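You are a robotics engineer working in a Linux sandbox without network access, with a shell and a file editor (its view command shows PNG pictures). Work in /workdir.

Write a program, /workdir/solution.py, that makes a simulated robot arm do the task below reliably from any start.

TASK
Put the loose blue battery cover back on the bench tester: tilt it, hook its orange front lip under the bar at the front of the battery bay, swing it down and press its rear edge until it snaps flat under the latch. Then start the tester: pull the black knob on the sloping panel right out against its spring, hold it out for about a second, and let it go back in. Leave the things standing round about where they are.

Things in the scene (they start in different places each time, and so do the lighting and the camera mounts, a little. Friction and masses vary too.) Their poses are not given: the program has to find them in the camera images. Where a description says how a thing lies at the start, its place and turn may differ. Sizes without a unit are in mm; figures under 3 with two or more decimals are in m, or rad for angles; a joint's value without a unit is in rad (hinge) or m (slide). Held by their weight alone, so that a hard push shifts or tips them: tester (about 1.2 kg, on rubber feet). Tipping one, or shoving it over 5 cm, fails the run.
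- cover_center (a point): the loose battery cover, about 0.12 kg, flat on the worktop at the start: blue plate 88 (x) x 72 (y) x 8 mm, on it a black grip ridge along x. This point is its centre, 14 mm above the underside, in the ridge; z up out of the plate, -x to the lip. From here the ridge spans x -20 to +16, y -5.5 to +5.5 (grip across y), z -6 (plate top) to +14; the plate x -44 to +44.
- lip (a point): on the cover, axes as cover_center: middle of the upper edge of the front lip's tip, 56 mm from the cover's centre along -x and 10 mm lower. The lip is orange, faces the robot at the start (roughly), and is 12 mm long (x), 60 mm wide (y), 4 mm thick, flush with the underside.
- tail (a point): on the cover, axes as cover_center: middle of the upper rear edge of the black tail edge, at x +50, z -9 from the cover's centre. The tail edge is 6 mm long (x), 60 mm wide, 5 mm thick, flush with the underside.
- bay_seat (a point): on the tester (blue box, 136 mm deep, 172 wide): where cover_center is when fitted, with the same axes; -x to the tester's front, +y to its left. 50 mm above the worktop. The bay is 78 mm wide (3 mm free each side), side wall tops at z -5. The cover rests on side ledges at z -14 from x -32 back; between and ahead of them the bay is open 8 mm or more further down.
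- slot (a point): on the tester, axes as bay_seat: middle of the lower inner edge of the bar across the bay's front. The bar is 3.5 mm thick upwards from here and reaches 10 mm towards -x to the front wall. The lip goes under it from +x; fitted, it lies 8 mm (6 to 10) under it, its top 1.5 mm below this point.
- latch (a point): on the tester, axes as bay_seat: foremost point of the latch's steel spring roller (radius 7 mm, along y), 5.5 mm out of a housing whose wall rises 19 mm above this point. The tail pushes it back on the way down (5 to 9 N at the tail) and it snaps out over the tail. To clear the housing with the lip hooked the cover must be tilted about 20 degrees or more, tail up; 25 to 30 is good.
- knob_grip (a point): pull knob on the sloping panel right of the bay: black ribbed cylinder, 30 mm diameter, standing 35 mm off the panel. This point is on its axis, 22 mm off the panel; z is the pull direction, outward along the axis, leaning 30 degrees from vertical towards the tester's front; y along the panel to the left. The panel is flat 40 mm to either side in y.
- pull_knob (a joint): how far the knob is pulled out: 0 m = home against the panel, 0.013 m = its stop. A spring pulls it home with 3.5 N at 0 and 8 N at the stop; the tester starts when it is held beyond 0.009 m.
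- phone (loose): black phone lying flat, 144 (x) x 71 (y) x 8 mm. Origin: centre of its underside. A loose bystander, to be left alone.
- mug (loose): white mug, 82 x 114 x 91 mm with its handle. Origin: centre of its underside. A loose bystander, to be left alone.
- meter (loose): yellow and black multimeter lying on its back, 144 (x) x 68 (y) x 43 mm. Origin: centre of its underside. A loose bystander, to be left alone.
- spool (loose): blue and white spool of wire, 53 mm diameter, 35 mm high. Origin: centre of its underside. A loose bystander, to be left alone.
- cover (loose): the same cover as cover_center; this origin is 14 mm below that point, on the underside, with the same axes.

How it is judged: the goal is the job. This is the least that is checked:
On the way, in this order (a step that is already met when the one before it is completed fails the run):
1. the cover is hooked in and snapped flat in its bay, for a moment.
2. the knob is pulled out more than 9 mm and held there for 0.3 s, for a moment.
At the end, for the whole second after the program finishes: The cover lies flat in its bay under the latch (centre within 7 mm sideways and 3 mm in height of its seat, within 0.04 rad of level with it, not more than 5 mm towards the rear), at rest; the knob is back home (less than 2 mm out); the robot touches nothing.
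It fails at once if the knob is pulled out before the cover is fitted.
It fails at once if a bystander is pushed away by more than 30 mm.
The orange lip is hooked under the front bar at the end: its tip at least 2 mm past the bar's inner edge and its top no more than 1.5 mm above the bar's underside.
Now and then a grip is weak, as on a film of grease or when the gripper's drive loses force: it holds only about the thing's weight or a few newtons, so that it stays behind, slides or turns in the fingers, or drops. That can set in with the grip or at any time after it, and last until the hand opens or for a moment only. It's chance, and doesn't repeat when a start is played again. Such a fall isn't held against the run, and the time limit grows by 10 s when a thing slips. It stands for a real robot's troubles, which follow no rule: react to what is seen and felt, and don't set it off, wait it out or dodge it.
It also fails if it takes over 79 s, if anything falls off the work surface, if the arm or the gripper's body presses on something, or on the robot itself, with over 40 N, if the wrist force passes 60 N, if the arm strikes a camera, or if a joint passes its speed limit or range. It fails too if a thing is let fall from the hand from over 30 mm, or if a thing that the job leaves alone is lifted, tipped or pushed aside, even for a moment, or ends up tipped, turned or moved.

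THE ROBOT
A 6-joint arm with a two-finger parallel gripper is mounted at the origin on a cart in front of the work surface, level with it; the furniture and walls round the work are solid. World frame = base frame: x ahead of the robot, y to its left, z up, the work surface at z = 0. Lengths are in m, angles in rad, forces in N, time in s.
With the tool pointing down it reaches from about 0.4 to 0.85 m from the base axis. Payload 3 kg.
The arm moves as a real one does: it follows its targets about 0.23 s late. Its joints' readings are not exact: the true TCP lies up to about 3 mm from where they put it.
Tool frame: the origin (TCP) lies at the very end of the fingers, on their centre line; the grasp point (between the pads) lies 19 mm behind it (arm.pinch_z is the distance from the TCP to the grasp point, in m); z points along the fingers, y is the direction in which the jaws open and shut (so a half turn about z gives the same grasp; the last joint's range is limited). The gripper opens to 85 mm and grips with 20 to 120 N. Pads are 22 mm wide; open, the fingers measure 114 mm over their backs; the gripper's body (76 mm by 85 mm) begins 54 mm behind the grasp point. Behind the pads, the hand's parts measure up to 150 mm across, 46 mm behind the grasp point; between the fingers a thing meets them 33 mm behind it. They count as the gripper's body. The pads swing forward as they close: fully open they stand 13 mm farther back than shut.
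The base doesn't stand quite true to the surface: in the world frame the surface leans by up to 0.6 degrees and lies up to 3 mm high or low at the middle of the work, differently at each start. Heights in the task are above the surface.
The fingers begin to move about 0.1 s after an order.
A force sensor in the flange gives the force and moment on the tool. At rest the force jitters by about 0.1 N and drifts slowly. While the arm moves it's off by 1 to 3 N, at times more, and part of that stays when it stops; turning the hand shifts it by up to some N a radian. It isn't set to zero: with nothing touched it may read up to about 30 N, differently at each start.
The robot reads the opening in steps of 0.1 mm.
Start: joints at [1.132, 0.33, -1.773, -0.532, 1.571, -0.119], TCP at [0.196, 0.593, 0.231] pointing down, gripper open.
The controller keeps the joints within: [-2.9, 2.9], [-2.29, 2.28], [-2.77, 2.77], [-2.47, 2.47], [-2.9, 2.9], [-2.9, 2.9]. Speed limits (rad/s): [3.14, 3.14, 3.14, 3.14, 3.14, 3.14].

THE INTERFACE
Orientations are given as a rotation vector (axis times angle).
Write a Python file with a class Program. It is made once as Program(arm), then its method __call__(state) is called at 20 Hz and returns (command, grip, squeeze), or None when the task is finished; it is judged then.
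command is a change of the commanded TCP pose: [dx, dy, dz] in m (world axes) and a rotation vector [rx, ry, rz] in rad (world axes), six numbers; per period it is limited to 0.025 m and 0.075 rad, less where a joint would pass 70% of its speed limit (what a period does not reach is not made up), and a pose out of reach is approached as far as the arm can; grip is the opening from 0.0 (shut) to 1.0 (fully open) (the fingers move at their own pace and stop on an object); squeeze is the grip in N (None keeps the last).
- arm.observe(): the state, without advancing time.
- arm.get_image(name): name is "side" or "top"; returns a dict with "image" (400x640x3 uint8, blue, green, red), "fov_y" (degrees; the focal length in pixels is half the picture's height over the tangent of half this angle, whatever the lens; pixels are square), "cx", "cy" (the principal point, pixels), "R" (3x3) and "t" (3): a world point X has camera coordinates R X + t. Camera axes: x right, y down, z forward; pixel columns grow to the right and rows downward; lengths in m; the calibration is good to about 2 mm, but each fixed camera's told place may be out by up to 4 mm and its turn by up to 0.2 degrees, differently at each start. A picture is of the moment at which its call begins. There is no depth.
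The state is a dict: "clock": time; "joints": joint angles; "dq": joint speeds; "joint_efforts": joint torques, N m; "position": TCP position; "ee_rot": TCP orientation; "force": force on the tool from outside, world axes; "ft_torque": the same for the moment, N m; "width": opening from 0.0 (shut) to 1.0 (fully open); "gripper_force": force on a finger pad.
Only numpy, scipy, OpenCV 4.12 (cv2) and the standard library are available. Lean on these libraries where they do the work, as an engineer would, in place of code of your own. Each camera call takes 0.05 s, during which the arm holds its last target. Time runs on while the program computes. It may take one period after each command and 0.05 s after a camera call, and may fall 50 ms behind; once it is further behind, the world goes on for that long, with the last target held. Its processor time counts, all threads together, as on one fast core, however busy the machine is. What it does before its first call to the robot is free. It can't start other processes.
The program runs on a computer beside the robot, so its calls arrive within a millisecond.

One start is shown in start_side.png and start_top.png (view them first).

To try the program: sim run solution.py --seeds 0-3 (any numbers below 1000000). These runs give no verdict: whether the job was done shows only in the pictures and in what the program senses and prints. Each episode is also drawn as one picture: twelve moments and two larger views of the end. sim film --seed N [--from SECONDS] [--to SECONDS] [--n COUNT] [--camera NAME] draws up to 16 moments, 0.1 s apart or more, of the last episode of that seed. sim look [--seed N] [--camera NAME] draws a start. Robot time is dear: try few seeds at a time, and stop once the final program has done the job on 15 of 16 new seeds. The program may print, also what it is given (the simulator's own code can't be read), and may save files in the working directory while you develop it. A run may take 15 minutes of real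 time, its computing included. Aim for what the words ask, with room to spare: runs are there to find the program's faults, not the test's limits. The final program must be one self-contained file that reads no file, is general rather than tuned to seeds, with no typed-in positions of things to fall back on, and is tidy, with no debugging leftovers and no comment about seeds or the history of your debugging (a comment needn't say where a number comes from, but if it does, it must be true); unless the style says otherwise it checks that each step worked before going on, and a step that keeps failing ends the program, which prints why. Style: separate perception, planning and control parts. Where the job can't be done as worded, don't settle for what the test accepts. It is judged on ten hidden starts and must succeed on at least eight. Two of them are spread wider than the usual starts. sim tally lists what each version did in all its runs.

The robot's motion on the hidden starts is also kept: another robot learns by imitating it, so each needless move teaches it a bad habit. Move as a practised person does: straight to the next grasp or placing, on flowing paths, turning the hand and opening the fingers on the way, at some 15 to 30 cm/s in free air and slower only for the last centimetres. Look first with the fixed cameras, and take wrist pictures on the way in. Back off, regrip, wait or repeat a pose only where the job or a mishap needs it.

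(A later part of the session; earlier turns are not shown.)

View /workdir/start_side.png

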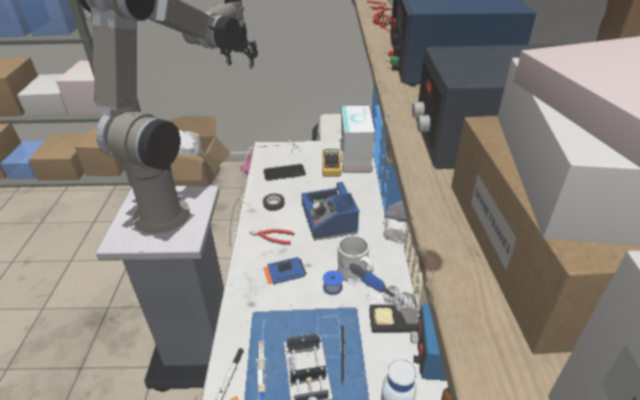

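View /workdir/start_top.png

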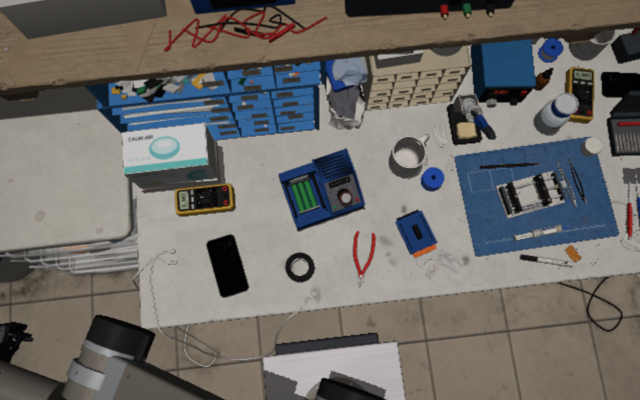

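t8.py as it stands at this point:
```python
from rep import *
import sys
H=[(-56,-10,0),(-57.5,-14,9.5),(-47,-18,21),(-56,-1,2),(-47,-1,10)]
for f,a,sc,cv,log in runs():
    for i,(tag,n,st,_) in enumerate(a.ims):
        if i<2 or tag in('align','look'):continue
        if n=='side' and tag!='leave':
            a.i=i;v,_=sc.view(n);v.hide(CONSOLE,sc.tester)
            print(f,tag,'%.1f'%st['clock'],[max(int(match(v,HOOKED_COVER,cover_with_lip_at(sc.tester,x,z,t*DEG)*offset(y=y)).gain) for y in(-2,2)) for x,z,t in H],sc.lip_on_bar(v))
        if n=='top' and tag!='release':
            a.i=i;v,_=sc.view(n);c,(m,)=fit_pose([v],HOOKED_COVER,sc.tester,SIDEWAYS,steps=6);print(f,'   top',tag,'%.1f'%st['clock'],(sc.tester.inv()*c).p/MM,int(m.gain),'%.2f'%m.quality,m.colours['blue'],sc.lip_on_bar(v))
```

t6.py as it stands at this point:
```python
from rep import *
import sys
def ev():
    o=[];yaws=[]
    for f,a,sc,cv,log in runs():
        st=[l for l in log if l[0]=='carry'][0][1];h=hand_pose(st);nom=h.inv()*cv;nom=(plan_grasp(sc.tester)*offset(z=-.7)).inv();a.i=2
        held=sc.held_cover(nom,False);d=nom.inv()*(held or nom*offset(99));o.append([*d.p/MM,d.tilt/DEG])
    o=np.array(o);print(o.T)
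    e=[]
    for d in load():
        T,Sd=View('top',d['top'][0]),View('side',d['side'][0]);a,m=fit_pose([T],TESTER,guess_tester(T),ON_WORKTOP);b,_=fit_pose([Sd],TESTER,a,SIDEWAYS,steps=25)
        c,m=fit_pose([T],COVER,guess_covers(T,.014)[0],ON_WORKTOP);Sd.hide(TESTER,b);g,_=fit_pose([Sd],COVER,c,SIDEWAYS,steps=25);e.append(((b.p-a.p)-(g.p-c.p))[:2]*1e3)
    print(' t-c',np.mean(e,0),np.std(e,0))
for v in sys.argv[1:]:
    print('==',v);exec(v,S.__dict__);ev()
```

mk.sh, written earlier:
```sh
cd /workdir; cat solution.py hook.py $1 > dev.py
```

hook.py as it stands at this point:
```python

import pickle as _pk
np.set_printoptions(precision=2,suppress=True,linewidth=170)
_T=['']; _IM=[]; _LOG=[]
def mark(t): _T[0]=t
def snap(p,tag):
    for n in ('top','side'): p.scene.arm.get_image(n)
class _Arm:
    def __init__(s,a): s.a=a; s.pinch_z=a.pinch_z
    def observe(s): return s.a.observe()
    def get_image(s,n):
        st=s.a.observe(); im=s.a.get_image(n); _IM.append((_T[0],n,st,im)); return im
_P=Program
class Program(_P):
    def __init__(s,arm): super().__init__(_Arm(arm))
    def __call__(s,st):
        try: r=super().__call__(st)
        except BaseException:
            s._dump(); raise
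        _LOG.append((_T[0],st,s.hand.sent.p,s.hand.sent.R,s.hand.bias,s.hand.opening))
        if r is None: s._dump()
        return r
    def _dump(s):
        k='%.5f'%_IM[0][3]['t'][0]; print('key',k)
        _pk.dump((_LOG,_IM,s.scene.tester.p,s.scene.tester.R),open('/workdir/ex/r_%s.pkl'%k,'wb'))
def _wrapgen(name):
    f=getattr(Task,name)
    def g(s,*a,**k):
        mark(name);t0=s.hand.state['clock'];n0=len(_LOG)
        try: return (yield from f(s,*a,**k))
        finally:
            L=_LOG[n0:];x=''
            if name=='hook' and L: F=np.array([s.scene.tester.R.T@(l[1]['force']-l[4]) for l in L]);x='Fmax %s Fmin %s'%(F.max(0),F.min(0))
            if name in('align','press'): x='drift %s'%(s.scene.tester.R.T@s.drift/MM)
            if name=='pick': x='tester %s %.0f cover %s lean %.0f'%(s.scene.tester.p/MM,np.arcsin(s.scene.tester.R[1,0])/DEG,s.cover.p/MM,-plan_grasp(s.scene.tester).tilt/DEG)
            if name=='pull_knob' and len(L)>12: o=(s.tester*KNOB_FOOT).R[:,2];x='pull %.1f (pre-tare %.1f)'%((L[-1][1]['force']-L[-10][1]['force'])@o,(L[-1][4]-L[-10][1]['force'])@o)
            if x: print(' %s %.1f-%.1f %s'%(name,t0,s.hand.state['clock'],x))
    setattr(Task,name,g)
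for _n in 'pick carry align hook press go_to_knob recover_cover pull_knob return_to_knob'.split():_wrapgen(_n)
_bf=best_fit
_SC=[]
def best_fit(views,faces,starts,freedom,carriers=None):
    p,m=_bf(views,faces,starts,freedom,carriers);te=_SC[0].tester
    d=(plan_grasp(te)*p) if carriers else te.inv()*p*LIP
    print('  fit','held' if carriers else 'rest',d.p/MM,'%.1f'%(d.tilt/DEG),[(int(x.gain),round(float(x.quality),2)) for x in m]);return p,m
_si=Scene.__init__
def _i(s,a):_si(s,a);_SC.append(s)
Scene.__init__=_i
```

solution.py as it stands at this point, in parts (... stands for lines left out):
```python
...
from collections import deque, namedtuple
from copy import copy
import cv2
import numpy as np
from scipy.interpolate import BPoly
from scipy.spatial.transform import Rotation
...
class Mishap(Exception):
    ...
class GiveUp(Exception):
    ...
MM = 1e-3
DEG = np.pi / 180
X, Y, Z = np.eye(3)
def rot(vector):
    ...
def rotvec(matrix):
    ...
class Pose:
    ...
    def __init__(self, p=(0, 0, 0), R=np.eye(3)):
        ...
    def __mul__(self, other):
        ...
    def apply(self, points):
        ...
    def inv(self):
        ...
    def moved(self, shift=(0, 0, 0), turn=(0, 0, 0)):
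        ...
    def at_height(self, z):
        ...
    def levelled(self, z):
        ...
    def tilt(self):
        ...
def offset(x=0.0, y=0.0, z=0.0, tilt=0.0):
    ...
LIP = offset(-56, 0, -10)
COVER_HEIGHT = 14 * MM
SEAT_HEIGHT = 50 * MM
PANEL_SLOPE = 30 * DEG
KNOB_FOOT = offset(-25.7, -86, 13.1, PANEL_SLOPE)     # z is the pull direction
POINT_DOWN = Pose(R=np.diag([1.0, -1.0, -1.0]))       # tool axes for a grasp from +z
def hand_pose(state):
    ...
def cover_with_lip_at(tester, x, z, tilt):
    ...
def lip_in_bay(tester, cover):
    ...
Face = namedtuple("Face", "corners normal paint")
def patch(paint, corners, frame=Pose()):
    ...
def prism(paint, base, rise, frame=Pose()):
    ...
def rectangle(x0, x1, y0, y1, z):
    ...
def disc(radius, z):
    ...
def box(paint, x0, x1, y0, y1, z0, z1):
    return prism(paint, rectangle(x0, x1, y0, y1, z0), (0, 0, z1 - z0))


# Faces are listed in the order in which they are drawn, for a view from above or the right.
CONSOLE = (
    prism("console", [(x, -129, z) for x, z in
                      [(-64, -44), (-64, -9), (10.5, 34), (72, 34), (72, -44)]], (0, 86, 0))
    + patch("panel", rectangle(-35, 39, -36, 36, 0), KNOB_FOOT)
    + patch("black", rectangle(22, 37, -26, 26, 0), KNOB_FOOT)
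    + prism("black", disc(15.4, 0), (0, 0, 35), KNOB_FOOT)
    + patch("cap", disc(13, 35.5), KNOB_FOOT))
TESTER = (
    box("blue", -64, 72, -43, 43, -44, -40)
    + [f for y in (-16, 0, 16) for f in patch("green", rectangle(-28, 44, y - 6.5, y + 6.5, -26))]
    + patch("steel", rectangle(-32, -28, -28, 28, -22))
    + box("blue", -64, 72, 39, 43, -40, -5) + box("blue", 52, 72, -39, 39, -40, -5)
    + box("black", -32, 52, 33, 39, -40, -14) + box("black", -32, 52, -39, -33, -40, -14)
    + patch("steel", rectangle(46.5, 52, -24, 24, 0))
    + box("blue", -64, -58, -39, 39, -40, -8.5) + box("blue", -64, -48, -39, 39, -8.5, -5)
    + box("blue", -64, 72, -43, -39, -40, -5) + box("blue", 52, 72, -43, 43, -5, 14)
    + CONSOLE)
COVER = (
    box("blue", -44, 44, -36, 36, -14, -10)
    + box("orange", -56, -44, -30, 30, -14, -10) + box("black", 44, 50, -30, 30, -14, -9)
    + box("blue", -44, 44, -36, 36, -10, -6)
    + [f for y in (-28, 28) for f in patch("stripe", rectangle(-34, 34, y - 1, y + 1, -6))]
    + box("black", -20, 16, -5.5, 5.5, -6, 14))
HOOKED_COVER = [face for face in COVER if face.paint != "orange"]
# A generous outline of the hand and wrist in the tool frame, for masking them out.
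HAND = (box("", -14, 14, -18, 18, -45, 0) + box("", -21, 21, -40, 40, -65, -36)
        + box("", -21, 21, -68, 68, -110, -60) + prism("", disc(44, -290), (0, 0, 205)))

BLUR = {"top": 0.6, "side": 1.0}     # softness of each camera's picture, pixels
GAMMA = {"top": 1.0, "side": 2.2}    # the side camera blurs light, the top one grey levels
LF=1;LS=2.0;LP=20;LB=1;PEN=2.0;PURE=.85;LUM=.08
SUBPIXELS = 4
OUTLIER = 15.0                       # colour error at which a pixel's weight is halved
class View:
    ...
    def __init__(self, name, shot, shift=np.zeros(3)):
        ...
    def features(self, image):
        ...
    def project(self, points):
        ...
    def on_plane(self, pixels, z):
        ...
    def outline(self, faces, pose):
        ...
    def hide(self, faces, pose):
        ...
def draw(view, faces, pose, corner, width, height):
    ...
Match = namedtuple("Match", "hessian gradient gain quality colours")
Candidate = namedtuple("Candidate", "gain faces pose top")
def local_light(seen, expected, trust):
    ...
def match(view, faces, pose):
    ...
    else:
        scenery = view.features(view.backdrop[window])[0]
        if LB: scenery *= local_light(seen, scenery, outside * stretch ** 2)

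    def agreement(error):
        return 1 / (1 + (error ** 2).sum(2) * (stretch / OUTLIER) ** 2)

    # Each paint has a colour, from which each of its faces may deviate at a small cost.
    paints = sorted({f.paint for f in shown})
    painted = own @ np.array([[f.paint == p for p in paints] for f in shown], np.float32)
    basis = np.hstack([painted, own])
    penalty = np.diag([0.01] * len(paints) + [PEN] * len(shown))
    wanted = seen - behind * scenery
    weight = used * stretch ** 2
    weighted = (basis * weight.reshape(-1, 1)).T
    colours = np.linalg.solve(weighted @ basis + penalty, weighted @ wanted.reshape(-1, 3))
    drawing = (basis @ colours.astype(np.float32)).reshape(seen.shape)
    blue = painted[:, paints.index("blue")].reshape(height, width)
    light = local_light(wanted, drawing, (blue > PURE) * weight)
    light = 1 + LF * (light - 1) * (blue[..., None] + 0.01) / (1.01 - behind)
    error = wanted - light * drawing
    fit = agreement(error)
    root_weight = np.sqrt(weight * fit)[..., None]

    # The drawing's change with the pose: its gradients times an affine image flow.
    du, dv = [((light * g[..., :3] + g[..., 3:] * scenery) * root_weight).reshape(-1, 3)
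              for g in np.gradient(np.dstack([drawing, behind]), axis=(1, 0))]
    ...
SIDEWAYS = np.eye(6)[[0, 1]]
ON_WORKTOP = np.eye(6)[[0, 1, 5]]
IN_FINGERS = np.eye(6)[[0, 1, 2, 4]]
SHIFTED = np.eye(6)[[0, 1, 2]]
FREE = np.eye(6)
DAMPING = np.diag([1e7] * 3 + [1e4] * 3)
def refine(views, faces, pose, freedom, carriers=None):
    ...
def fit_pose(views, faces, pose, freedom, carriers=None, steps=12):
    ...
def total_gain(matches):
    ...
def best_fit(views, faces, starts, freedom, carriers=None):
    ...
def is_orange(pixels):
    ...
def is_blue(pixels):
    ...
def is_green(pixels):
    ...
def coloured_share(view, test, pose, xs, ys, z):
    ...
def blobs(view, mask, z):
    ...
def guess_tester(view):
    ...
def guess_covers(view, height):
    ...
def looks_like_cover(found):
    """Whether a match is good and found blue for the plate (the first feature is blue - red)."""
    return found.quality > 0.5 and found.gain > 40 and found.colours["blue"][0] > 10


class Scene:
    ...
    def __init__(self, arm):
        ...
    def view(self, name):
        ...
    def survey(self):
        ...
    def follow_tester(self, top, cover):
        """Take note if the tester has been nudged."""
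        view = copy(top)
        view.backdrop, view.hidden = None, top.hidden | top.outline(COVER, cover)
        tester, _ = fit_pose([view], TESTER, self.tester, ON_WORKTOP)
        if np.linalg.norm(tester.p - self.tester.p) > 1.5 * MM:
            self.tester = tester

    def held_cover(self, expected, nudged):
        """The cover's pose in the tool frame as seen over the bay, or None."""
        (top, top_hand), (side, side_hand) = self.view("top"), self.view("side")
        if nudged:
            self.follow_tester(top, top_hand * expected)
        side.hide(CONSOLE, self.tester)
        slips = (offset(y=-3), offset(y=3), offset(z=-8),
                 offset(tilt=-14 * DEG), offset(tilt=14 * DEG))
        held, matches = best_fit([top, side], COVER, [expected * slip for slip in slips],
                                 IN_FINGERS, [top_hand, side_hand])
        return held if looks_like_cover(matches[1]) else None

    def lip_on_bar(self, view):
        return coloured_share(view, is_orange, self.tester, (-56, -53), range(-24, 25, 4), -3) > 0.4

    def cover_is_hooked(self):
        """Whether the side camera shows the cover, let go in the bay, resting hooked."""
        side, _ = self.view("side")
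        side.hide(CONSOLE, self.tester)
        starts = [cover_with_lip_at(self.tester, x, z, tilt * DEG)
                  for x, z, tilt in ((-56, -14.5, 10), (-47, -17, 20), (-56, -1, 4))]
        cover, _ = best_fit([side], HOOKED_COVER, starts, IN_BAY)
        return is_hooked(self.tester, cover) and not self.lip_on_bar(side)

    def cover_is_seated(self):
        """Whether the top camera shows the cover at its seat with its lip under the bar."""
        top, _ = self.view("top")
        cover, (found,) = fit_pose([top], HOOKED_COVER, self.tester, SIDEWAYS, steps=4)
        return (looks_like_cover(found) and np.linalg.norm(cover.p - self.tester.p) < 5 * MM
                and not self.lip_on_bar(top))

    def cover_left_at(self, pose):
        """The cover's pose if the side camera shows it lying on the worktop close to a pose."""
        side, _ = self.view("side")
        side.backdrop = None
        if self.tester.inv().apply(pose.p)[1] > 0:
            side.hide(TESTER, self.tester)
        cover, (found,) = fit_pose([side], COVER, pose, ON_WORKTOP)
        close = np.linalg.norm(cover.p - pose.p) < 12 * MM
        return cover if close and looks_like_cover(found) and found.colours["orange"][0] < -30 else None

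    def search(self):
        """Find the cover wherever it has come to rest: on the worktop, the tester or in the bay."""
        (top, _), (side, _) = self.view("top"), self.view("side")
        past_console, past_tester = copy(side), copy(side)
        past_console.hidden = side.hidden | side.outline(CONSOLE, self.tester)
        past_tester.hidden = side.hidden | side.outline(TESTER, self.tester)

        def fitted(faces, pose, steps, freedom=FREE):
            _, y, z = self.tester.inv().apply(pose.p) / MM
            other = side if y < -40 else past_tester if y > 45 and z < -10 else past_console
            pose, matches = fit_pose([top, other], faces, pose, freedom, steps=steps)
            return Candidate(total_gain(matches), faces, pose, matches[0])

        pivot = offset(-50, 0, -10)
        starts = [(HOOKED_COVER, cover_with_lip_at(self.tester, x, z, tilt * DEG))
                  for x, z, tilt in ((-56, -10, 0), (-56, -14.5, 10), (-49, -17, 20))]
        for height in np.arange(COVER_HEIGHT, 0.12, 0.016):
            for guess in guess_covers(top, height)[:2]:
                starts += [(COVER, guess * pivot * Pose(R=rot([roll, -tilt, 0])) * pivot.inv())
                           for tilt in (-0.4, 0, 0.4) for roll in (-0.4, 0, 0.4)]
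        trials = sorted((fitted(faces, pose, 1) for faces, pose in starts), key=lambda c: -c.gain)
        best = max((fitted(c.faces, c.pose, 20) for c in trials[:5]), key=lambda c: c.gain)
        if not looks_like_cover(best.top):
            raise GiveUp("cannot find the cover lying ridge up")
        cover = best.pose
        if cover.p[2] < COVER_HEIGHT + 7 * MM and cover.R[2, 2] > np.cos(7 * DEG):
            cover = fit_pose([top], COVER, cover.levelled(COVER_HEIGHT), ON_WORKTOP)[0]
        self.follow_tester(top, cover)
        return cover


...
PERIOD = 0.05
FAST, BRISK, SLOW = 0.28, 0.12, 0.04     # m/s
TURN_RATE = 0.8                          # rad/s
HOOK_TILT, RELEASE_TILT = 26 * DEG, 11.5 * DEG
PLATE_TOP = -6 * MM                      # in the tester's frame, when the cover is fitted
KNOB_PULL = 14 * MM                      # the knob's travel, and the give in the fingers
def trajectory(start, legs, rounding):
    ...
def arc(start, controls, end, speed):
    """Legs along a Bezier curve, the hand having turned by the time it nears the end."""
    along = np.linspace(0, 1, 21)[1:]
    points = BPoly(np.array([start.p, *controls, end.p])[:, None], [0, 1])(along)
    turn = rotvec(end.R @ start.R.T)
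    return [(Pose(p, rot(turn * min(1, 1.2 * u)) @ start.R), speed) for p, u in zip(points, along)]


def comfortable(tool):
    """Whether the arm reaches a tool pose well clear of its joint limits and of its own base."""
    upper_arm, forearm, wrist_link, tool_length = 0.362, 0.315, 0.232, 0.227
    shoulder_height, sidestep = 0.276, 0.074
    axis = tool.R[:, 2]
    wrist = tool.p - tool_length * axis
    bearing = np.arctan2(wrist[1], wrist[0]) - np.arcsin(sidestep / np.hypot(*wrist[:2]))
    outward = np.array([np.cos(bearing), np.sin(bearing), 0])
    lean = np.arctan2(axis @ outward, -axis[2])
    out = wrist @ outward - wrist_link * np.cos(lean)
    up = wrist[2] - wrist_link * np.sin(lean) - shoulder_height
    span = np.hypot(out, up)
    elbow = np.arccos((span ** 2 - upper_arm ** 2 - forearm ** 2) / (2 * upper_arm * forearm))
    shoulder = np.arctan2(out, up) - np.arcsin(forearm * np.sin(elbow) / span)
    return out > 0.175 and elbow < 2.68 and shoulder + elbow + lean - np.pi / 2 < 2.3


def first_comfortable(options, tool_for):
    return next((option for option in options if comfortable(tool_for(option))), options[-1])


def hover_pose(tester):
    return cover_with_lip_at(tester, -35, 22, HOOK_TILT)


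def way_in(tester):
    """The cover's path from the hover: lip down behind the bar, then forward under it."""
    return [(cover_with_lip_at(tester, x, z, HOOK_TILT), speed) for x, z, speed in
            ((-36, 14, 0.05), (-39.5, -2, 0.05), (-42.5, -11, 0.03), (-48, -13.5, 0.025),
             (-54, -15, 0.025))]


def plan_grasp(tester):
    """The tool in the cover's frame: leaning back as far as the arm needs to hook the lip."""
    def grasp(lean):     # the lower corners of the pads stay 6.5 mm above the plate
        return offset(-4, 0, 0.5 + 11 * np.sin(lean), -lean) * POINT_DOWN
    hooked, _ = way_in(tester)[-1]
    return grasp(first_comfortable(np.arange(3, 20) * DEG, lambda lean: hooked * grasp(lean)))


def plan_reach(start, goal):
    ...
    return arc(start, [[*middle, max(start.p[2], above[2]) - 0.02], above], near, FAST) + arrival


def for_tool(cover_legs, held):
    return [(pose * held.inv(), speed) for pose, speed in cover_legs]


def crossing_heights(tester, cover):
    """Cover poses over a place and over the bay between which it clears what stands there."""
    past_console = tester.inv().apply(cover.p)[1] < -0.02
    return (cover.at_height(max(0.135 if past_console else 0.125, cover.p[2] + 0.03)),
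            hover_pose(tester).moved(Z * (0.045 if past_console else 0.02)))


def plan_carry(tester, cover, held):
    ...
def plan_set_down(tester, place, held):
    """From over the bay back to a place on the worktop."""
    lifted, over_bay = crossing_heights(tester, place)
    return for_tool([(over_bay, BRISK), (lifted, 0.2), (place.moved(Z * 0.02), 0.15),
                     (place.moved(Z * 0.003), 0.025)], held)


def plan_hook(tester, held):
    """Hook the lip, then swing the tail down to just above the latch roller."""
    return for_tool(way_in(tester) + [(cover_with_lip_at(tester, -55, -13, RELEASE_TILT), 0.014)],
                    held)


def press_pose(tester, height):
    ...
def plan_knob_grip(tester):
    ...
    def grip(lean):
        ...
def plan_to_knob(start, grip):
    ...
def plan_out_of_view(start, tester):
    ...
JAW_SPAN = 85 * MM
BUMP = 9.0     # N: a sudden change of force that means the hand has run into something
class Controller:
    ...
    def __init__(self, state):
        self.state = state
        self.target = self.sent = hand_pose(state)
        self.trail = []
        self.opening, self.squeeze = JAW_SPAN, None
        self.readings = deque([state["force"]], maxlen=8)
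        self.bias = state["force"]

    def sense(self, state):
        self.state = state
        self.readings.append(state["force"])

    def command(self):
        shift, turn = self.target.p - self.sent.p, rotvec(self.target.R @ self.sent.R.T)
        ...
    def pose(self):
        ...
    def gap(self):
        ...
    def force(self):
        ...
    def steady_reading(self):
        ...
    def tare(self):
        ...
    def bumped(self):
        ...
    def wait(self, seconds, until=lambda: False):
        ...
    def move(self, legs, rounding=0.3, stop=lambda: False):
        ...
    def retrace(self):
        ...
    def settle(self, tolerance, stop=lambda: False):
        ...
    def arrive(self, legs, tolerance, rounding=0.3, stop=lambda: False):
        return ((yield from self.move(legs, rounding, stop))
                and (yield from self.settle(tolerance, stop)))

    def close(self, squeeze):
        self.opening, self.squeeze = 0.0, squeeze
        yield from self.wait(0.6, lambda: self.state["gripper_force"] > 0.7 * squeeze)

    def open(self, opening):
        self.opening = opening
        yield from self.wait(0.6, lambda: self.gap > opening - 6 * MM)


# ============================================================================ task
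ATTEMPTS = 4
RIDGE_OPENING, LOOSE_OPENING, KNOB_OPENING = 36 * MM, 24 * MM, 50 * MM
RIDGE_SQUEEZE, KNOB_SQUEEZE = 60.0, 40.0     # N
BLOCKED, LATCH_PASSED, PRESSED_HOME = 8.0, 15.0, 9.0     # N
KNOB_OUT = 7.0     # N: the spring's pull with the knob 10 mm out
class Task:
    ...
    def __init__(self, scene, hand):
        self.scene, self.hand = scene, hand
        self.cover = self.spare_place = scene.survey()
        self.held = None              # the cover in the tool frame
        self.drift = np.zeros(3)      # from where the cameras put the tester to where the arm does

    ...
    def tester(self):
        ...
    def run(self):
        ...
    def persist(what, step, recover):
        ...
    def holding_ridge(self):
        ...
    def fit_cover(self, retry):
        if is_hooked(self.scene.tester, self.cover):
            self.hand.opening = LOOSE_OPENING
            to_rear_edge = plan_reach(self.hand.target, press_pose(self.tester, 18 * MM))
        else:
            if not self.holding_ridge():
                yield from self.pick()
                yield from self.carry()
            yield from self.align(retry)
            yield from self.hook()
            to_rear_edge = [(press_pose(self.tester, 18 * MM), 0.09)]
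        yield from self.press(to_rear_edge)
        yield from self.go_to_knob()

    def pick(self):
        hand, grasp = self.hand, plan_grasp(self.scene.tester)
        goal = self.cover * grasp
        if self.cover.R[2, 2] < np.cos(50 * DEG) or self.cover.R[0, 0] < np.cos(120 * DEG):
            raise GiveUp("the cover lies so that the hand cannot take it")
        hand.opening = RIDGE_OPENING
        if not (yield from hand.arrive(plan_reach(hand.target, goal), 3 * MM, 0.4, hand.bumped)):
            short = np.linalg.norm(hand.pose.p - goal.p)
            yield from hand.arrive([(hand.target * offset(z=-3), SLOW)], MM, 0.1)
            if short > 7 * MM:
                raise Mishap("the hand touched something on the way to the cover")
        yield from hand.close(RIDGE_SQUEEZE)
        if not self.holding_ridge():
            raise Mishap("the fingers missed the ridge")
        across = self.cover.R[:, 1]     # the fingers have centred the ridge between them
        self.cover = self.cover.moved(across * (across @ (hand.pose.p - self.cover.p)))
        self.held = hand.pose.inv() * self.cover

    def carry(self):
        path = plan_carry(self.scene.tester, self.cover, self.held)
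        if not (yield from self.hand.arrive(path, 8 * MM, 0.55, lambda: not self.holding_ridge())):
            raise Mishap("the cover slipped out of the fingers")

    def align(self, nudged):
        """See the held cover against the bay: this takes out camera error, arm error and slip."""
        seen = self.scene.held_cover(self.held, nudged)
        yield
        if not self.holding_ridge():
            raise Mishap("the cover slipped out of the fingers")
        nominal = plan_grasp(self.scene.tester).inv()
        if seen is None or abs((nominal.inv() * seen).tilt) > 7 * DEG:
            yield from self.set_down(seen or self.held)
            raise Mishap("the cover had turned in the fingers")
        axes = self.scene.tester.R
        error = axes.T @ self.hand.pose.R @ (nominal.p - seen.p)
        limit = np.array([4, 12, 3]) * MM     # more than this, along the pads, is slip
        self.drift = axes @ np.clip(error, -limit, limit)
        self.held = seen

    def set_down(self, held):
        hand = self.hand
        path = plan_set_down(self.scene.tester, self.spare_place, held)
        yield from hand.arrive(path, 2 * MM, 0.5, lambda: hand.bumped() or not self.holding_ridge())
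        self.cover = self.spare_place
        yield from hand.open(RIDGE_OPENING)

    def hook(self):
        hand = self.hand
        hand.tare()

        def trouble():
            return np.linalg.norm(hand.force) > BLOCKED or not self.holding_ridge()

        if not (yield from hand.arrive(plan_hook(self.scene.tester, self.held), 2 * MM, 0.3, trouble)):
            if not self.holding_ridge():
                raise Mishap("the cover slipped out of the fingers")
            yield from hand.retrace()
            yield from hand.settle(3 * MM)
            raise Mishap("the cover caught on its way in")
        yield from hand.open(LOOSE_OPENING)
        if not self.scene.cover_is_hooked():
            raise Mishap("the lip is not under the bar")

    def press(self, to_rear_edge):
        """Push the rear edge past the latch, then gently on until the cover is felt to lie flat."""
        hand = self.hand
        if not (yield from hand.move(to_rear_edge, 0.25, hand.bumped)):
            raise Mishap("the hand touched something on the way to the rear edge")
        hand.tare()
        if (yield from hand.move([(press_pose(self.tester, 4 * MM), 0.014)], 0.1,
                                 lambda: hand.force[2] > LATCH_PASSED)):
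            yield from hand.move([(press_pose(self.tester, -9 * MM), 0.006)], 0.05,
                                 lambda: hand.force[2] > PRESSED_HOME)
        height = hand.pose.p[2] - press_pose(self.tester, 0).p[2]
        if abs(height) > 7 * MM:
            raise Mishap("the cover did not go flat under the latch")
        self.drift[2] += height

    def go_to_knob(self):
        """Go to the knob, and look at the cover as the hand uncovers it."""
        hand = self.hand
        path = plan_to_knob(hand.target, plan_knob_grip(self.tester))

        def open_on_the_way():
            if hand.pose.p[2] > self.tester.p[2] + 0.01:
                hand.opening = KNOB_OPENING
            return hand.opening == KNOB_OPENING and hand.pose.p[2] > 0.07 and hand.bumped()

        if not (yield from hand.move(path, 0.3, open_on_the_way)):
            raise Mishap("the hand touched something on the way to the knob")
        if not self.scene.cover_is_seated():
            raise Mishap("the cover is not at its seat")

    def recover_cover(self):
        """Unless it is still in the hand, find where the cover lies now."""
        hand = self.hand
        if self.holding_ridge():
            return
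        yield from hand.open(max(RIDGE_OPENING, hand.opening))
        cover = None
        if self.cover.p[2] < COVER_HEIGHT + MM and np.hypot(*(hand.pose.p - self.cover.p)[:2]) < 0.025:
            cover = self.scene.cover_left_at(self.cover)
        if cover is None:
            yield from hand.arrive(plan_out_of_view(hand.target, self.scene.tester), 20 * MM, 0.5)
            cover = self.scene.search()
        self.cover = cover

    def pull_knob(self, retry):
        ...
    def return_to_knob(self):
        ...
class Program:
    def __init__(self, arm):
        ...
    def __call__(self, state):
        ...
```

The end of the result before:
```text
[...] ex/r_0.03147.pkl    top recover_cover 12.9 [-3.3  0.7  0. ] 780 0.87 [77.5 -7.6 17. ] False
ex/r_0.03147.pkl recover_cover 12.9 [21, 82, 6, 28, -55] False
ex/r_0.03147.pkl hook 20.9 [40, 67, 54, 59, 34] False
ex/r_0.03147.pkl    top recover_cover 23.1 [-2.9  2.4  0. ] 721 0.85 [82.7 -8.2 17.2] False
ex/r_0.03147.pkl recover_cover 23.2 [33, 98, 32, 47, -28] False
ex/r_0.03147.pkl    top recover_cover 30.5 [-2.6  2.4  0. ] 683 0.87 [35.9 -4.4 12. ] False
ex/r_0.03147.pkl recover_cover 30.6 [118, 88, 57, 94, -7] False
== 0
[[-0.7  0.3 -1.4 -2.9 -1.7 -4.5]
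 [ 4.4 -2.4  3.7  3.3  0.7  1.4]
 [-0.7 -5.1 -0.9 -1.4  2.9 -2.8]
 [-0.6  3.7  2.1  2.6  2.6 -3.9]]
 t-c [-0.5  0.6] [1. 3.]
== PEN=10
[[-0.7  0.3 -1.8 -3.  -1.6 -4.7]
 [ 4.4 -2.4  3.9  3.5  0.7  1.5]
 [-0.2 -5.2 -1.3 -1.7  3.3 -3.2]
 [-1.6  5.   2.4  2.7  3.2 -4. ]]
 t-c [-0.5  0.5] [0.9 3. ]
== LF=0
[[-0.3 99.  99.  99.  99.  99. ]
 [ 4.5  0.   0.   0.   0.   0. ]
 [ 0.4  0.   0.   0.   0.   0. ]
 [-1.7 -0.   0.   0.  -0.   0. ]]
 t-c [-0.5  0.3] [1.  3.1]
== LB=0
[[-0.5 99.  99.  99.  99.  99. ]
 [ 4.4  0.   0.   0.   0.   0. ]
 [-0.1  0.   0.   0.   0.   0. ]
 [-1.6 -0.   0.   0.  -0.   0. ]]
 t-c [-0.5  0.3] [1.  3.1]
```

```bash
cd /workdir; python3 - <<'E'
s=open('p1.py').read()
a=s.index("    # Each paint has a colour");b=s.index("    error = wanted - light")
s=s[:a]+'''    # Each paint has one colour, each face a brightness, and shadows may lie across the blue.
    paints = sorted({f.paint for f in shown})
    painted = np.array([[f.paint == p for p in paints] for f in shown], np.float32)
    wanted = seen - behind * scenery
    weight = used * stretch ** 2
    weighted = (own * weight.reshape(-1, 1)).T
    overlap, observed = weighted @ own, weighted @ wanted.reshape(-1, 3)
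    brightness = np.ones(len(shown))
    for _ in range(3):
        mix = painted * brightness[:, None]
        colours = np.linalg.solve(mix.T @ overlap @ mix + 0.1 * np.eye(len(paints)), mix.T @ observed)
        tints = painted @ colours
        brightness = np.linalg.solve(overlap * (tints @ tints.T) + PEN * np.eye(len(shown)),
                                     (observed * tints).sum(1) + PEN).clip(0.2, 2)
    drawing = (own @ (tints * brightness[:, None]).astype(np.float32)).reshape(seen.shape)
    blue = (own @ painted[:, paints.index("blue")]).reshape(height, width)
    light = local_light(wanted, drawing, (blue > PURE) * weight)
    light = 1 + LF * (light - 1) * (blue[..., None] + 0.01) / (1.01 - behind)
'''+s[b:]
s=s.replace("PEN=2.0","PEN=1000")
s=s.replace('''COVER = (
    box("blue", -44, 44, -36, 36, -14, -10)
    + box("orange", -56, -44, -30, 30, -14, -10) + box("black", 44, 50, -30, 30, -14, -9)
    + box("blue", -44, 44, -36, 36, -10, -6)
    + [f for y in (-28, 28) for f in patch("stripe", rectangle(-34, 34, y - 1, y + 1, -6))]
    + box("black", -20, 16, -5.5, 5.5, -6, 14))
HOOKED_COVER = [face for face in COVER if face.paint != "orange"]
''','''COVER, HOOKED_COVER = (     # when it is hooked, the bar hides most of the lip
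    box("blue", -44, 44, -36, 36, -14, -10)
    + box("orange", lip_end, -44, -30, 30, -14, -10) + box("black", 44, 50, -30, 30, -14, -9)
    + box("blue", -44, 44, -36, 36, -10, -6)
    + [f for y in (-28, 28) for f in patch("black", rectangle(-34, 34, y - 0.7, y + 0.7, -6))]
    + box("black", -20, 16, -5.5, 5.5, -6, 14) for lip_end in (-56, -47))
''')
open('p1.py','w').write(s)
E
cat p1.py p2.py > solution.py
export OMP_NUM_THREADS=1; python3 t8.py;  python3 t6.py "0" "PEN=200" "PEN=5000" "PEN=1000;LF=0" "LB=0" "LB=1;LF=1;GAMMA['side']=1.6" "GAMMA['side']=1"
```

```text
ex/r_0.00783.pkl hook 10.7 [64, 87, 18, 62, 11] False
ex/r_0.00783.pkl    top recover_cover 16.8 [-2.1  0.3  0. ] 806 0.89 [72.4 -9.4 15.1] False
ex/r_0.00783.pkl recover_cover 16.9 [131, 120, -35, 29, -101] False
ex/r_0.01422.pkl hook 10.8 [35, 40, 25, 36, 29] False
ex/r_0.01422.pkl    top recover_cover 12.9 [-6.2 -0.6  0. ] 784 0.86 [104.3 -17.3  20.6] False
ex/r_0.01422.pkl recover_cover 13.0 [21, 63, -16, 16, -35] False
ex/r_0.01422.pkl    top recover_cover 18.9 [-7.1 -3.7  0. ] 654 0.83 [ 97.8 -16.1  19.2] False
ex/r_0.01422.pkl recover_cover 18.9 [-4, 15, -34, -21, -48] False
ex/r_0.01823.pkl hook 11.3 [45, 73, 12, 58, 18] False
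ex/r_0.01823.pkl    top recover_cover 13.5 [-3.4  1.5  0. ] 796 0.88 [ 74.5 -12.5  14.8] False
ex/r_0.01823.pkl recover_cover 13.6 [13, 69, -24, 13, -48] False
ex/r_0.01823.pkl    top go_to_knob 20.4 [-3.5  1.   0. ] 682 0.88 [ 69.8 -11.7  14. ] False
ex/r_0.02049.pkl release 10.6 [36, 68, 45, 59, 17] False
ex/r_0.02049.pkl release 11.0 [30, 54, 11, 33, -2] False
ex/r_0.02049.pkl    top leave 19.6 [-10.    5.6   0. ] 804 0.95 [-13.9   0.9  22.9] False
ex/r_0.02049.pkl    top leave 20.6 [-2.7  0.8  0. ] 485 0.90 [ 79.8 -12.3  16.1] False
ex/r_0.02049.pkl    top leave 22.1 [-2.2  0.7  0. ] 689 0.88 [ 81.  -12.4  16.3] False
ex/r_0.02058.pkl release 9.0 [28, 58, 22, 41, 11] False
ex/r_0.02058.pkl release 9.4 [20, 42, -8, 18, -10] False
ex/r_0.02058.pkl    top leave 18.0 [-7.   7.6  0. ] 792 0.93 [-21.1   0.5  26.1] False
ex/r_0.02058.pkl    top leave 18.9 [-3.1  1.1  0. ] 558 0.82 [ 83.5 -13.   16.5] False
ex/r_0.02058.pkl    top leave 20.4 [-3.   1.2  0. ] 683 0.84 [ 95.4 -14.7  19. ] False
ex/r_0.03147.pkl hook 10.6 [48, 68, 28, 57, 13] False
ex/r_0.03147.pkl    top recover_cover 12.9 [-3.5  0.6  0. ] 778 0.87 [110.7 -12.4  22.8] False
ex/r_0.03147.pkl recover_cover 12.9 [13, 77, -25, 15, -52] False
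ex/r_0.03147.pkl hook 20.9 [50, 72, 43, 62, 28] False
ex/r_0.03147.pkl    top recover_cover 23.1 [-3.1  2.3  0. ] 716 0.84 [109.1 -12.2  22.5] False
ex/r_0.03147.pkl recover_cover 23.2 [23, 99, 1, 34, -27] False
ex/r_0.03147.pkl    top recover_cover 30.5 [-3.1  2.2  0. ] 678 0.85 [ 99.9 -11.6  20.6] False
ex/r_0.03147.pkl recover_cover 30.6 [118, 86, 36, 82, -10] False
== 0
[[-0.7  0.2 -2.4 -3.5 -1.4 -4.8]
 [ 4.3 -2.6  4.   3.5  1.   1.6]
 [-0.6 -5.  -2.5 -2.4  2.5 -3.3]
 [-0.3  4.4  2.   2.3  2.3 -4.1]]
 t-c [-0.4  1. ] [1.  2.8]
== PEN=200
[[-0.6  0.4 -2.6 -3.6 -1.4 -4.9]
 [ 4.3 -2.6  4.   3.5  1.   1.6]
 [-0.7 -4.7 -2.6 -2.5  2.8 -3.2]
 [-0.3  4.1  2.1  2.4  2.4 -4. ]]
 t-c [-0.4  1. ] [1.  2.9]
== PEN=5000
[[-0.8  0.1 -2.3 -3.4 -1.8 -4.7]
 [ 4.3 -2.6  4.   3.5  0.8  1.7]
 [-0.7 -4.7 -2.1 -2.   2.9 -2.9]
 [-0.3  4.5  2.3  2.7  3.  -3.8]]
 t-c [-0.4  1. ] [0.9 2.8]
== PEN=1000;LF=0
[[-0.4 99.  99.  99.  99.  99. ]
 [ 4.4  0.   0.   0.   0.   0. ]
 [ 0.1  0.   0.   0.   0.   0. ]
 [-0.3 -0.   0.   0.  -0.   0. ]]
 t-c [-0.3  1. ] [1.  2.8]
== LB=0
[[-0.5 99.  99.  99.  99.  99. ]
 [ 4.3  0.   0.   0.   0.   0. ]
 [-0.1  0.   0.   0.   0.   0. ]
 [-0.9 -0.   0.   0.  -0.   0. ]]
 t-c [-0.3  1. ] [1.  2.8]
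== LB=1;LF=1;GAMMA['side']=1.6
[[-1.1 -0.1 -2.4 -3.4 -2.  -4.8]
 [ 4.3 -2.4  4.   3.4  0.9  1.6]
 [-1.7 -6.  -2.5 -2.2  1.4 -3.3]
 [ 0.4  4.5  2.1  2.3  2.6 -4.1]]
 t-c [-0.6  0.9] [1.  3.1]
== GAMMA['side']=1
[[-1.5 -0.4 -2.6 -3.4 -2.7 -4.6]
 [ 4.4 -2.3  4.1  3.5  0.9  1.5]
 [-2.6 -6.7 -3.5 -2.7  0.2 -3.2]
 [ 1.4  4.9  2.3  2.   3.  -4. ]]
 t-c [-1.   0.6] [1.3 3.7]
```

```bash
cd /workdir; python3 - <<'E'
s=open('p2.py').read()
def rep(a,b,new):
    global s
    i=s.index(a);j=s.index(b,i);s=s[:i]+new+s[j:]
def sub(a,b):
    global s
    assert a in s,a
    s=s.replace(a,b)
sub("found.quality > 0.5 and found.gain > 40","found.quality > 0.35 and found.gain > 40")
rep("    def held_cover","    def lip_on_bar",'''    def held_cover(self, expected, nudged):
        """The cover's pose in the tool frame as seen over the bay, or None."""
        (top, top_hand), (side, side_hand) = self.view("top"), self.view("side")
        if nudged:
            self.follow_tester(top, top_hand * expected)
        views, hands = [top, side], [top_hand, side_hand]
        slips = (Pose(), offset(z=-8), offset(tilt=-14 * DEG), offset(tilt=14 * DEG))
        held, matches = best_fit(views, COVER, [expected * s for s in slips], IN_FINGERS, hands)
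        if not looks_like_cover(matches[1]):
            return None
        if abs((expected.inv() * held).tilt) < 3.5 * DEG:     # within what the pictures can tell
            held, _ = fit_pose(views, COVER, Pose(held.p, expected.R), SHIFTED, hands)
        # The height is about as well known from the pick as from the pictures, barring a slip.
        rise = (expected.inv() * held).p[2] / MM
        return held * offset(z=-np.clip(rise / 2, -2.5, 2.5))

''')
rep("    def cover_is_hooked","    def cover_left_at",'''    def tail_is_down(self):
        """Whether the side camera shows the cover, let go in the bay, hooked and ready to press."""
        side, _ = self.view("side")
        side.hide(CONSOLE, self.tester)
        flat, on_latch, on_housing = (
            match(side, HOOKED_COVER, cover_with_lip_at(self.tester, x, z, tilt * DEG)).gain
            for x, z, tilt in ((-57, -10, 0), (-57.5, -14, 9.5), (-47, -18, 21)))
        return max(flat, on_latch) > on_housing and not self.lip_on_bar(side)

    def square_in_bay(self, top):
        """Whether a top view shows the cover between the bay's walls, its lip under the bar."""
        cover, (found,) = fit_pose([top], HOOKED_COVER, self.tester * offset(-3), SIDEWAYS, steps=6)
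        x, y, _ = self.tester.inv().apply(cover.p) / MM
        return (looks_like_cover(found) and found.quality > 0.65 and -9 < x < 3 and abs(y) < 4.5
                and not self.lip_on_bar(top))

''')
sub('''        close = np.linalg.norm(cover.p - pose.p) < 12 * MM
        return cover if close and looks_like_cover(found) and found.colours["orange"][0] < -30 else None
''','''        there = looks_like_cover(found) and found.quality > 0.6 and found.colours["orange"][0] < -30
        return cover if there and np.linalg.norm(cover.p - pose.p) < 12 * MM else None
''')
sub('''        """Find the cover wherever it has come to rest: on the worktop, the tester or in the bay."""
        (top, _), (side, _) = self.view("top"), self.view("side")
''','''        """Find the cover wherever it has come to rest: its pose, and whether it is hooked in."""
        (top, _), (side, _) = self.view("top"), self.view("side")
        self.follow_tester(top, self.tester)
        if self.square_in_bay(top):
            return cover_with_lip_at(self.tester, -57, -14, 9 * DEG), True
''')
sub("def fitted(faces, pose, steps, freedom=FREE)","def fitted(faces, pose, steps)")
sub("faces, pose, freedom, steps=steps","faces, pose, FREE, steps=steps")
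sub('''        starts = [(HOOKED_COVER, cover_with_lip_at(self.tester, x, z, tilt * DEG))
                  for x, z, tilt in ((-56, -10, 0), (-56, -14.5, 10), (-49, -17, 20))]
''','''        starts = [(HOOKED_COVER, cover_with_lip_at(self.tester, x, z, tilt * DEG) * offset(y=y))
                  for x, z, tilt in ((-56, -13, 10), (-49, -17, 20)) for y in (-5, 0, 5)]
''')
sub('''        self.follow_tester(top, cover)
        return cover
''','''        return cover, False
''')
sub('def comfortable(tool):\n    """Whether the arm reaches a tool pose well clear of its joint limits and of its own base."""','def comfortable(tool, margin=1.0):\n    """Whether the arm reaches a tool pose clear of its joint limits and of its own base."""')
sub("    return out > 0.175 and elbow < 2.68 and shoulder + elbow + lean - np.pi / 2 < 2.3\n",'''    wrist_bend = shoulder + elbow + lean - np.pi / 2
    return (out > 0.155 + 0.02 * margin and elbow < 2.74 - 0.06 * margin
            and wrist_bend < 2.43 - 0.13 * margin)
''')
rep("def hover_pose","def plan_grasp",'''def hover_pose(tester):
    """The tilted cover above the bay: higher than the knob, and clear in the side picture."""
    return cover_with_lip_at(tester, -30, 64, HOOK_TILT)


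def way_in(tester):
    """The cover's path from the hover: lip down behind the bar, then forward under it."""
    return [(cover_with_lip_at(tester, x, z, HOOK_TILT), speed) for x, z, speed in
            ((-32, 48, 0.09), (-38, 8, 0.11), (-42.5, -13, 0.04), (-48, -14.5, 0.025),
             (-54, -16, 0.025))]


''')
rep("def crossing_heights","def plan_hook",'''def clear_above(cover):
    """The cover lifted over the tester and over the things that stand round it."""
    return cover.at_height(max(0.135, cover.p[2] + 0.03))


def plan_carry(tester, cover, held):
    """Lift the cover clear, or unhook it, and bring it tilted over the bay."""
    if lip_in_bay(tester, cover):
        x, _, z = (tester.inv() * cover * LIP).p / MM
        legs = [(cover_with_lip_at(tester, max(x, -55), z, HOOK_TILT), 0.02),
                (way_in(tester)[2][0], SLOW), (hover_pose(tester), BRISK)]
    else:
        legs = [(cover.moved(Z * 0.015), 0.08), (clear_above(cover), 0.2), (hover_pose(tester), 0.22)]
    return for_tool(legs, held)


def plan_set_down(place, held):
    """From over the bay back to a place on the worktop."""
    return for_tool([(clear_above(place), 0.2), (place.moved(Z * 0.02), 0.15),
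                     (place.moved(Z * 0.003), 0.025)], held)


''')
sub("-55, -13, RELEASE_TILT","-55, -13.5, RELEASE_TILT")
sub('''        self.opening, self.squeeze = JAW_SPAN, None
''','''        self.opening, self.squeeze = JAW_SPAN, None
        self.opening_due = None     # (time, opening)
''')
sub('''        self.readings.append(state["force"])
''','''        self.readings.append(state["force"])
        if self.opening_due and state["clock"] >= self.opening_due[0]:
            self.opening, self.opening_due = self.opening_due[1], None
''')
sub('''    def open(self''','''    def open_after(self, seconds, opening):
        self.opening_due = (self.state["clock"] + seconds, opening)

    def open(self''')
sub('''        self.held = None              # the cover in the tool frame
''','''        self.hooked = False           # the cover lies hooked in the bay, ready to be pressed
        self.jammed = False           # pressing it as it lies has failed
        self.held = None              # the cover in the tool frame
''')
sub("if is_hooked(self.scene.tester, self.cover):","if self.hooked and not self.jammed:")
sub('''        self.held = hand.pose.inv() * self.cover
''','''        self.held, self.hooked, self.jammed = hand.pose.inv() * self.cover, False, False
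''')
sub("path, 8 * MM, 0.55","path, 12 * MM, 0.55")
sub('''        nominal = plan_grasp(self.scene.tester).inv()
        if seen is None or abs((nominal.inv() * seen).tilt) > 7 * DEG:
''','''        tester = self.scene.tester
        nominal = plan_grasp(tester).inv()
        if (seen is None or abs((nominal.inv() * seen).tilt) > 10 * DEG
                or not comfortable(way_in(tester)[-1][0] * seen.inv(), margin=0)):
''')
sub('''        axes = self.scene.tester.R
        error = axes.T @''','''        error = tester.R.T @''')
sub("self.drift = axes @","self.drift = tester.R @")
sub("plan_set_down(self.scene.tester, self.spare_place","plan_set_down(self.spare_place")
sub("cover_is_hooked()","tail_is_down()")
sub('''        if abs(height) > 7 * MM:
''','''        if abs(height) > 7 * MM:
            self.jammed = True
''')
rep("        path = plan_to_knob","    def recover_cover",'''        grip = plan_knob_grip(self.tester)
        hand.open_after(0.45, KNOB_OPENING)

        def touched():
            return np.linalg.norm(hand.pose.p - grip.p) < 0.05 and hand.bumped()

        if not (yield from hand.move(plan_to_knob(hand.target, grip), 0.3, touched)):
            raise Mishap("the hand touched something on the way to the knob")
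        if not self.scene.square_in_bay(self.scene.view("top")[0]):
            raise Mishap("the cover is not at its seat")

''')
sub("cover = self.scene.search()","cover, self.hooked = self.scene.search()")
sub("self.cover = cover\n\n    def pull","self.cover = cover\n\n    def pull")
open('p2.py','w').write(s)
h=open('hook.py').read()
h=h[:h.index("_bf=best_fit")]+'''_bf=best_fit
_SC=[]
def best_fit(views,faces,starts,freedom,carriers=None):
    p,m=_bf(views,faces,starts,freedom,carriers);d=starts[0].inv()*p
    print('  fit held',d.p/MM,'%.1f'%(d.tilt/DEG),[(int(x.gain),round(float(x.quality),2)) for x in m]);return p,m
'''
open('hook.py','w').write(h)
E
cat p1.py p2.py > solution.py; mkdir -p ex0; mv ex/r_* ex0; sh mk.sh; sim run dev.py --seeds 1,3,6,7,8,9
```

```text
seed 1: ran (31.1 s, 0.05 s of it while the program computed)
  peaks (forces smoothed over 0.04 s; joint_speed as a share of its limit): {'wrist_N': 8.98, 'joint_speed': 0.46}
  printed:
     pick 0.0-4.8 tester [501.79 -15.57  50.  ] 13 cover [ 451.82 -227.45   14.  ] lean 3
      fit held [-1.36  4.19 -0.17] 0.5 [(260, 0.94), (376, 0.79)]
     align 7.2-7.3 drift [ 1.13 -4.16  1.62]
     hook 7.3-12.9 Fmax [2.12 1.6  9.78] Fmin [-0.78 -0.87 -1.6 ]
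    Attempt 1 to fit the cover: the cover caught on its way in.
      fit held [-0.04  0.08  0.37] 0.8 [(260, 0.93), (370, 0.8)]
     align 12.9-13.1 drift [ 1.25 -4.23  1.39]
     hook 13.1-18.6 Fmax [ 1.05  2.5  10.6 ] Fmin [-2.09 -1.57 -1.42]
    Attempt 2 to fit the cover: the cover caught on its way in.
      fit held [-0.06  0.05  0.21] 0.9 [(263, 0.93), (358, 0.77)]
     align 18.6-18.8 drift [ 1.34 -4.26  1.23]
     hook 18.8-24.2 Fmax [ 1.27  2.33 12.25] Fmin [-3.25 -0.87 -0.67]
    Attempt 3 to fit the cover: the cover caught on its way in.
      fit held [-0.05  0.1  -0.12] 1.0 [(274, 0.94), (358, 0.78)]
     align 24.2-24.4 drift [ 1.35 -4.32  1.27]
     hook 24.4-29.8 Fmax [ 1.8   2.18 10.8 ] Fmin [-3.03 -0.9  -2.87]
    Attempt 4 to fit the cover: the cover caught on its way in.
    Giving up: could not fit the cover in 4 attempts.
    key 0.00783
seed 3: ran (20.65 s)
  peaks (forces smoothed over 0.04 s; joint_speed as a share of its limit): {'wrist_N': 14.4, 'joint_speed': 0.46}
  printed:
     pick 0.0-4.7 tester [501.95  33.55  50.  ] 6 cover [ 410.21 -194.51   14.  ] lean 5
      fit held [ 0.48 -2.37 -2.04] 5.0 [(226, 0.92), (340, 0.76)]
     align 7.2-7.3 drift [-0.92  2.37  1.68]
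     hook 7.3-10.6 Fmax [2.25 3.54 5.75] Fmin [-6.21 -1.59 -1.72]
     press 10.6-14.1 drift [-0.92  2.37 -2.2 ]
     pull_knob 15.8-18.6 pull 8.1 (pre-tare 9.3)
    Done: the cover is fitted and the knob was pulled.
    key 0.01422
seed 6: ran (29.56 s, 0.06 s of it while the program computed)
  peaks (forces smoothed over 0.04 s; joint_speed as a share of its limit): {'wrist_N': 12.85, 'joint_speed': 0.42}
  printed:
     pick 0.0-4.0 tester [557.35 -37.55  50.  ] -3 cover [515.54 169.4   14.  ] lean 3
      fit held [ 0.95  3.35 -0.54] 2.7 [(269, 0.95), (369, 0.84)]
     align 6.3-6.4 drift [-1.58 -3.43  0.63]
     hook 6.4-11.8 Fmax [ 1.52  4.53 12.09] Fmin [-5.07 -1.02 -2.14]
    Attempt 1 to fit the cover: the cover caught on its way in.
      fit held [-0.19 -0.02 -0.14] 2.6 [(263, 0.94), (384, 0.86)]
     align 11.8-12.0 drift [-1.75 -3.53  0.64]
     hook 12.0-17.3 Fmax [ 1.12  2.74 12.35] Fmin [-5.3  -1.71 -1.32]
    Attempt 2 to fit the cover: the cover caught on its way in.
      fit held [-0.15 -0.08 -0.1 ] 2.3 [(247, 0.94), (388, 0.86)]
     align 17.3-17.4 drift [-1.91 -3.52  0.62]
     hook 17.4-22.8 Fmax [ 1.52  2.34 14.25] Fmin [-5.87 -1.81 -1.27]
    Attempt 3 to fit the cover: the cover caught on its way in.
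      fit held [-0.23 -0.07  0.02] 2.3 [(247, 0.94), (387, 0.86)]
     align 22.8-23.0 drift [-1.88 -3.53  0.62]
     hook 23.0-28.3 Fmax [ 1.38  2.43 12.25] Fmin [-4.89 -1.46 -1.43]
    Attempt 4 to fit the cover: the cover caught on its way in.
    Giving up: could not fit the cover in 4 attempts.
    key -0.01259
seed 7: ran (30.35 s)
  peaks (forces smoothed over 0.04 s; joint_speed as a share of its limit): {'wrist_N': 12.54, 'joint_speed': 0.34}
  printed:
     pick 0.0-4.7 tester [566.12 -14.75  50.  ] -8 cover [ 411.79 -187.91   14.  ] lean 3
      fit held [-4.73  3.34 -1.61] 2.9 [(199, 0.92), (305, 0.77)]
     align 7.1-7.2 drift [ 3.56 -3.38  3.  ]
     hook 7.2-12.4 Fmax [ 1.92  1.58 13.1 ] Fmin [-2.89 -0.52 -2.43]
    Attempt 1 to fit the cover: the cover caught on its way in.
      fit held [-0.5   0.17 -1.23] 2.7 [(201, 0.89), (306, 0.78)]
     align 12.4-12.6 drift [ 3.59 -3.56  3.  ]
     hook 12.6-17.9 Fmax [ 1.19  1.13 14.17] Fmin [-4.01 -0.79 -1.01]
    Attempt 2 to fit the cover: the cover caught on its way in.
      fit held [-0.31 -0.01 -0.78] 2.8 [(201, 0.89), (305, 0.78)]
     align 17.9-18.1 drift [ 3.54 -3.57  3.  ]
     hook 18.1-23.4 Fmax [ 1.71  0.69 13.99] Fmin [-3.8  -1.44 -0.9 ]
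    Attempt 3 to fit the cover: the cover caught on its way in.
      fit held [-0.28  0.02 -0.7 ] 2.8 [(203, 0.89), (305, 0.78)]
     align 23.4-23.6 drift [ 3.5 -3.6  3. ]
     hook 23.6-29.1 Fmax [ 1.3   1.31 13.69] Fmin [-2.24 -0.76 -0.68]
    Attempt 4 to fit the cover: the cover caught on its way in.
    Giving up: could not fit the cover in 4 attempts.
    key -0.00978
seed 8: ran (19.6 s)
  peaks (forces smoothed over 0.04 s; joint_speed as a share of its limit): {'wrist_N': 15.01, 'joint_speed': 0.49}
  printed:
     pick 0.0-4.0 tester [524.19  28.76  50.  ] 8 cover [531.25 166.78  14.  ] lean 3
      fit held [-1.24 -0.46 -2.77] 3.9 [(254, 0.9), (322, 0.75)]
     align 6.2-6.3 drift [0.43 0.44 2.92]
     hook 6.3-9.5 Fmax [0.84 1.17 3.46] Fmin [-5.1  -1.08 -1.4 ]
     press 9.5-13.0 drift [ 0.43  0.44 -1.01]
     pull_knob 14.7-17.5 pull 7.5 (pre-tare 7.9)
    Done: the cover is fitted and the knob was pulled.
    key 0.04315
seed 9: ran (30.9 s, 0.45 s of it while the program computed)
  peaks (forces smoothed over 0.04 s; joint_speed as a share of its limit): {'wrist_N': 8.89, 'joint_speed': 0.53}
  printed:
     pick 0.0-3.2 tester [478.81  38.74  50.  ] -11 cover [384.65 276.07  14.  ] lean 9
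      fit held [-1.69  3.59 -1.17] 1.5 [(193, 0.9), (281, 0.82)]
     align 5.7-5.8 drift [ 1.29 -3.61  2.2 ]
     hook 5.8-11.6 Fmax [2.97 1.53 9.69] Fmin [-1.25 -1.35 -1.66]
    Attempt 1 to fit the cover: the cover caught on its way in.
      fit held [-0.48 -0.76 -0.79] 1.7 [(210, 0.91), (273, 0.81)]
     align 11.6-11.8 drift [ 1.46 -2.99  2.58]
     hook 11.8-17.4 Fmax [ 1.33  2.   10.36] Fmin [-2.16 -0.55 -1.35]
    Attempt 2 to fit the cover: the cover caught on its way in.
      fit held [-0.14 -0.05 -0.63] 1.8 [(206, 0.9), (275, 0.81)]
     align 17.4-17.7 drift [ 1.39 -3.11  2.66]
     hook 17.7-23.5 Fmax [ 0.86  1.41 10.16] Fmin [-4.58 -1.08 -1.7 ]
    Attempt 3 to fit the cover: the cover caught on its way in.
      fit held [-0.05 -0.3  -0.37] 1.6 [(212, 0.91), (275, 0.82)]
     align 23.5-23.8 drift [ 1.3  -2.89  2.57]
     hook 23.8-29.6 Fmax [ 0.93  1.21 10.27] Fmin [-5.15 -0.76 -1.05]
    Attempt 4 to fit the cover: the cover caught on its way in.
    Giving up: could not fit the cover in 4 attempts.
    key -0.01479
seed 1 drawn, picture: /workdir/pics/film_26_1.png
seed 3 drawn, picture: /workdir/pics/film_26_3.png
seed 6 drawn, picture: /workdir/pics/film_26_6.png
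seed 7 drawn, picture: /workdir/pics/film_26_7.png
seed 8 drawn, picture: /workdir/pics/film_26_8.png
seed 9 drawn, picture: /workdir/pics/film_26_9.png
6 run
```

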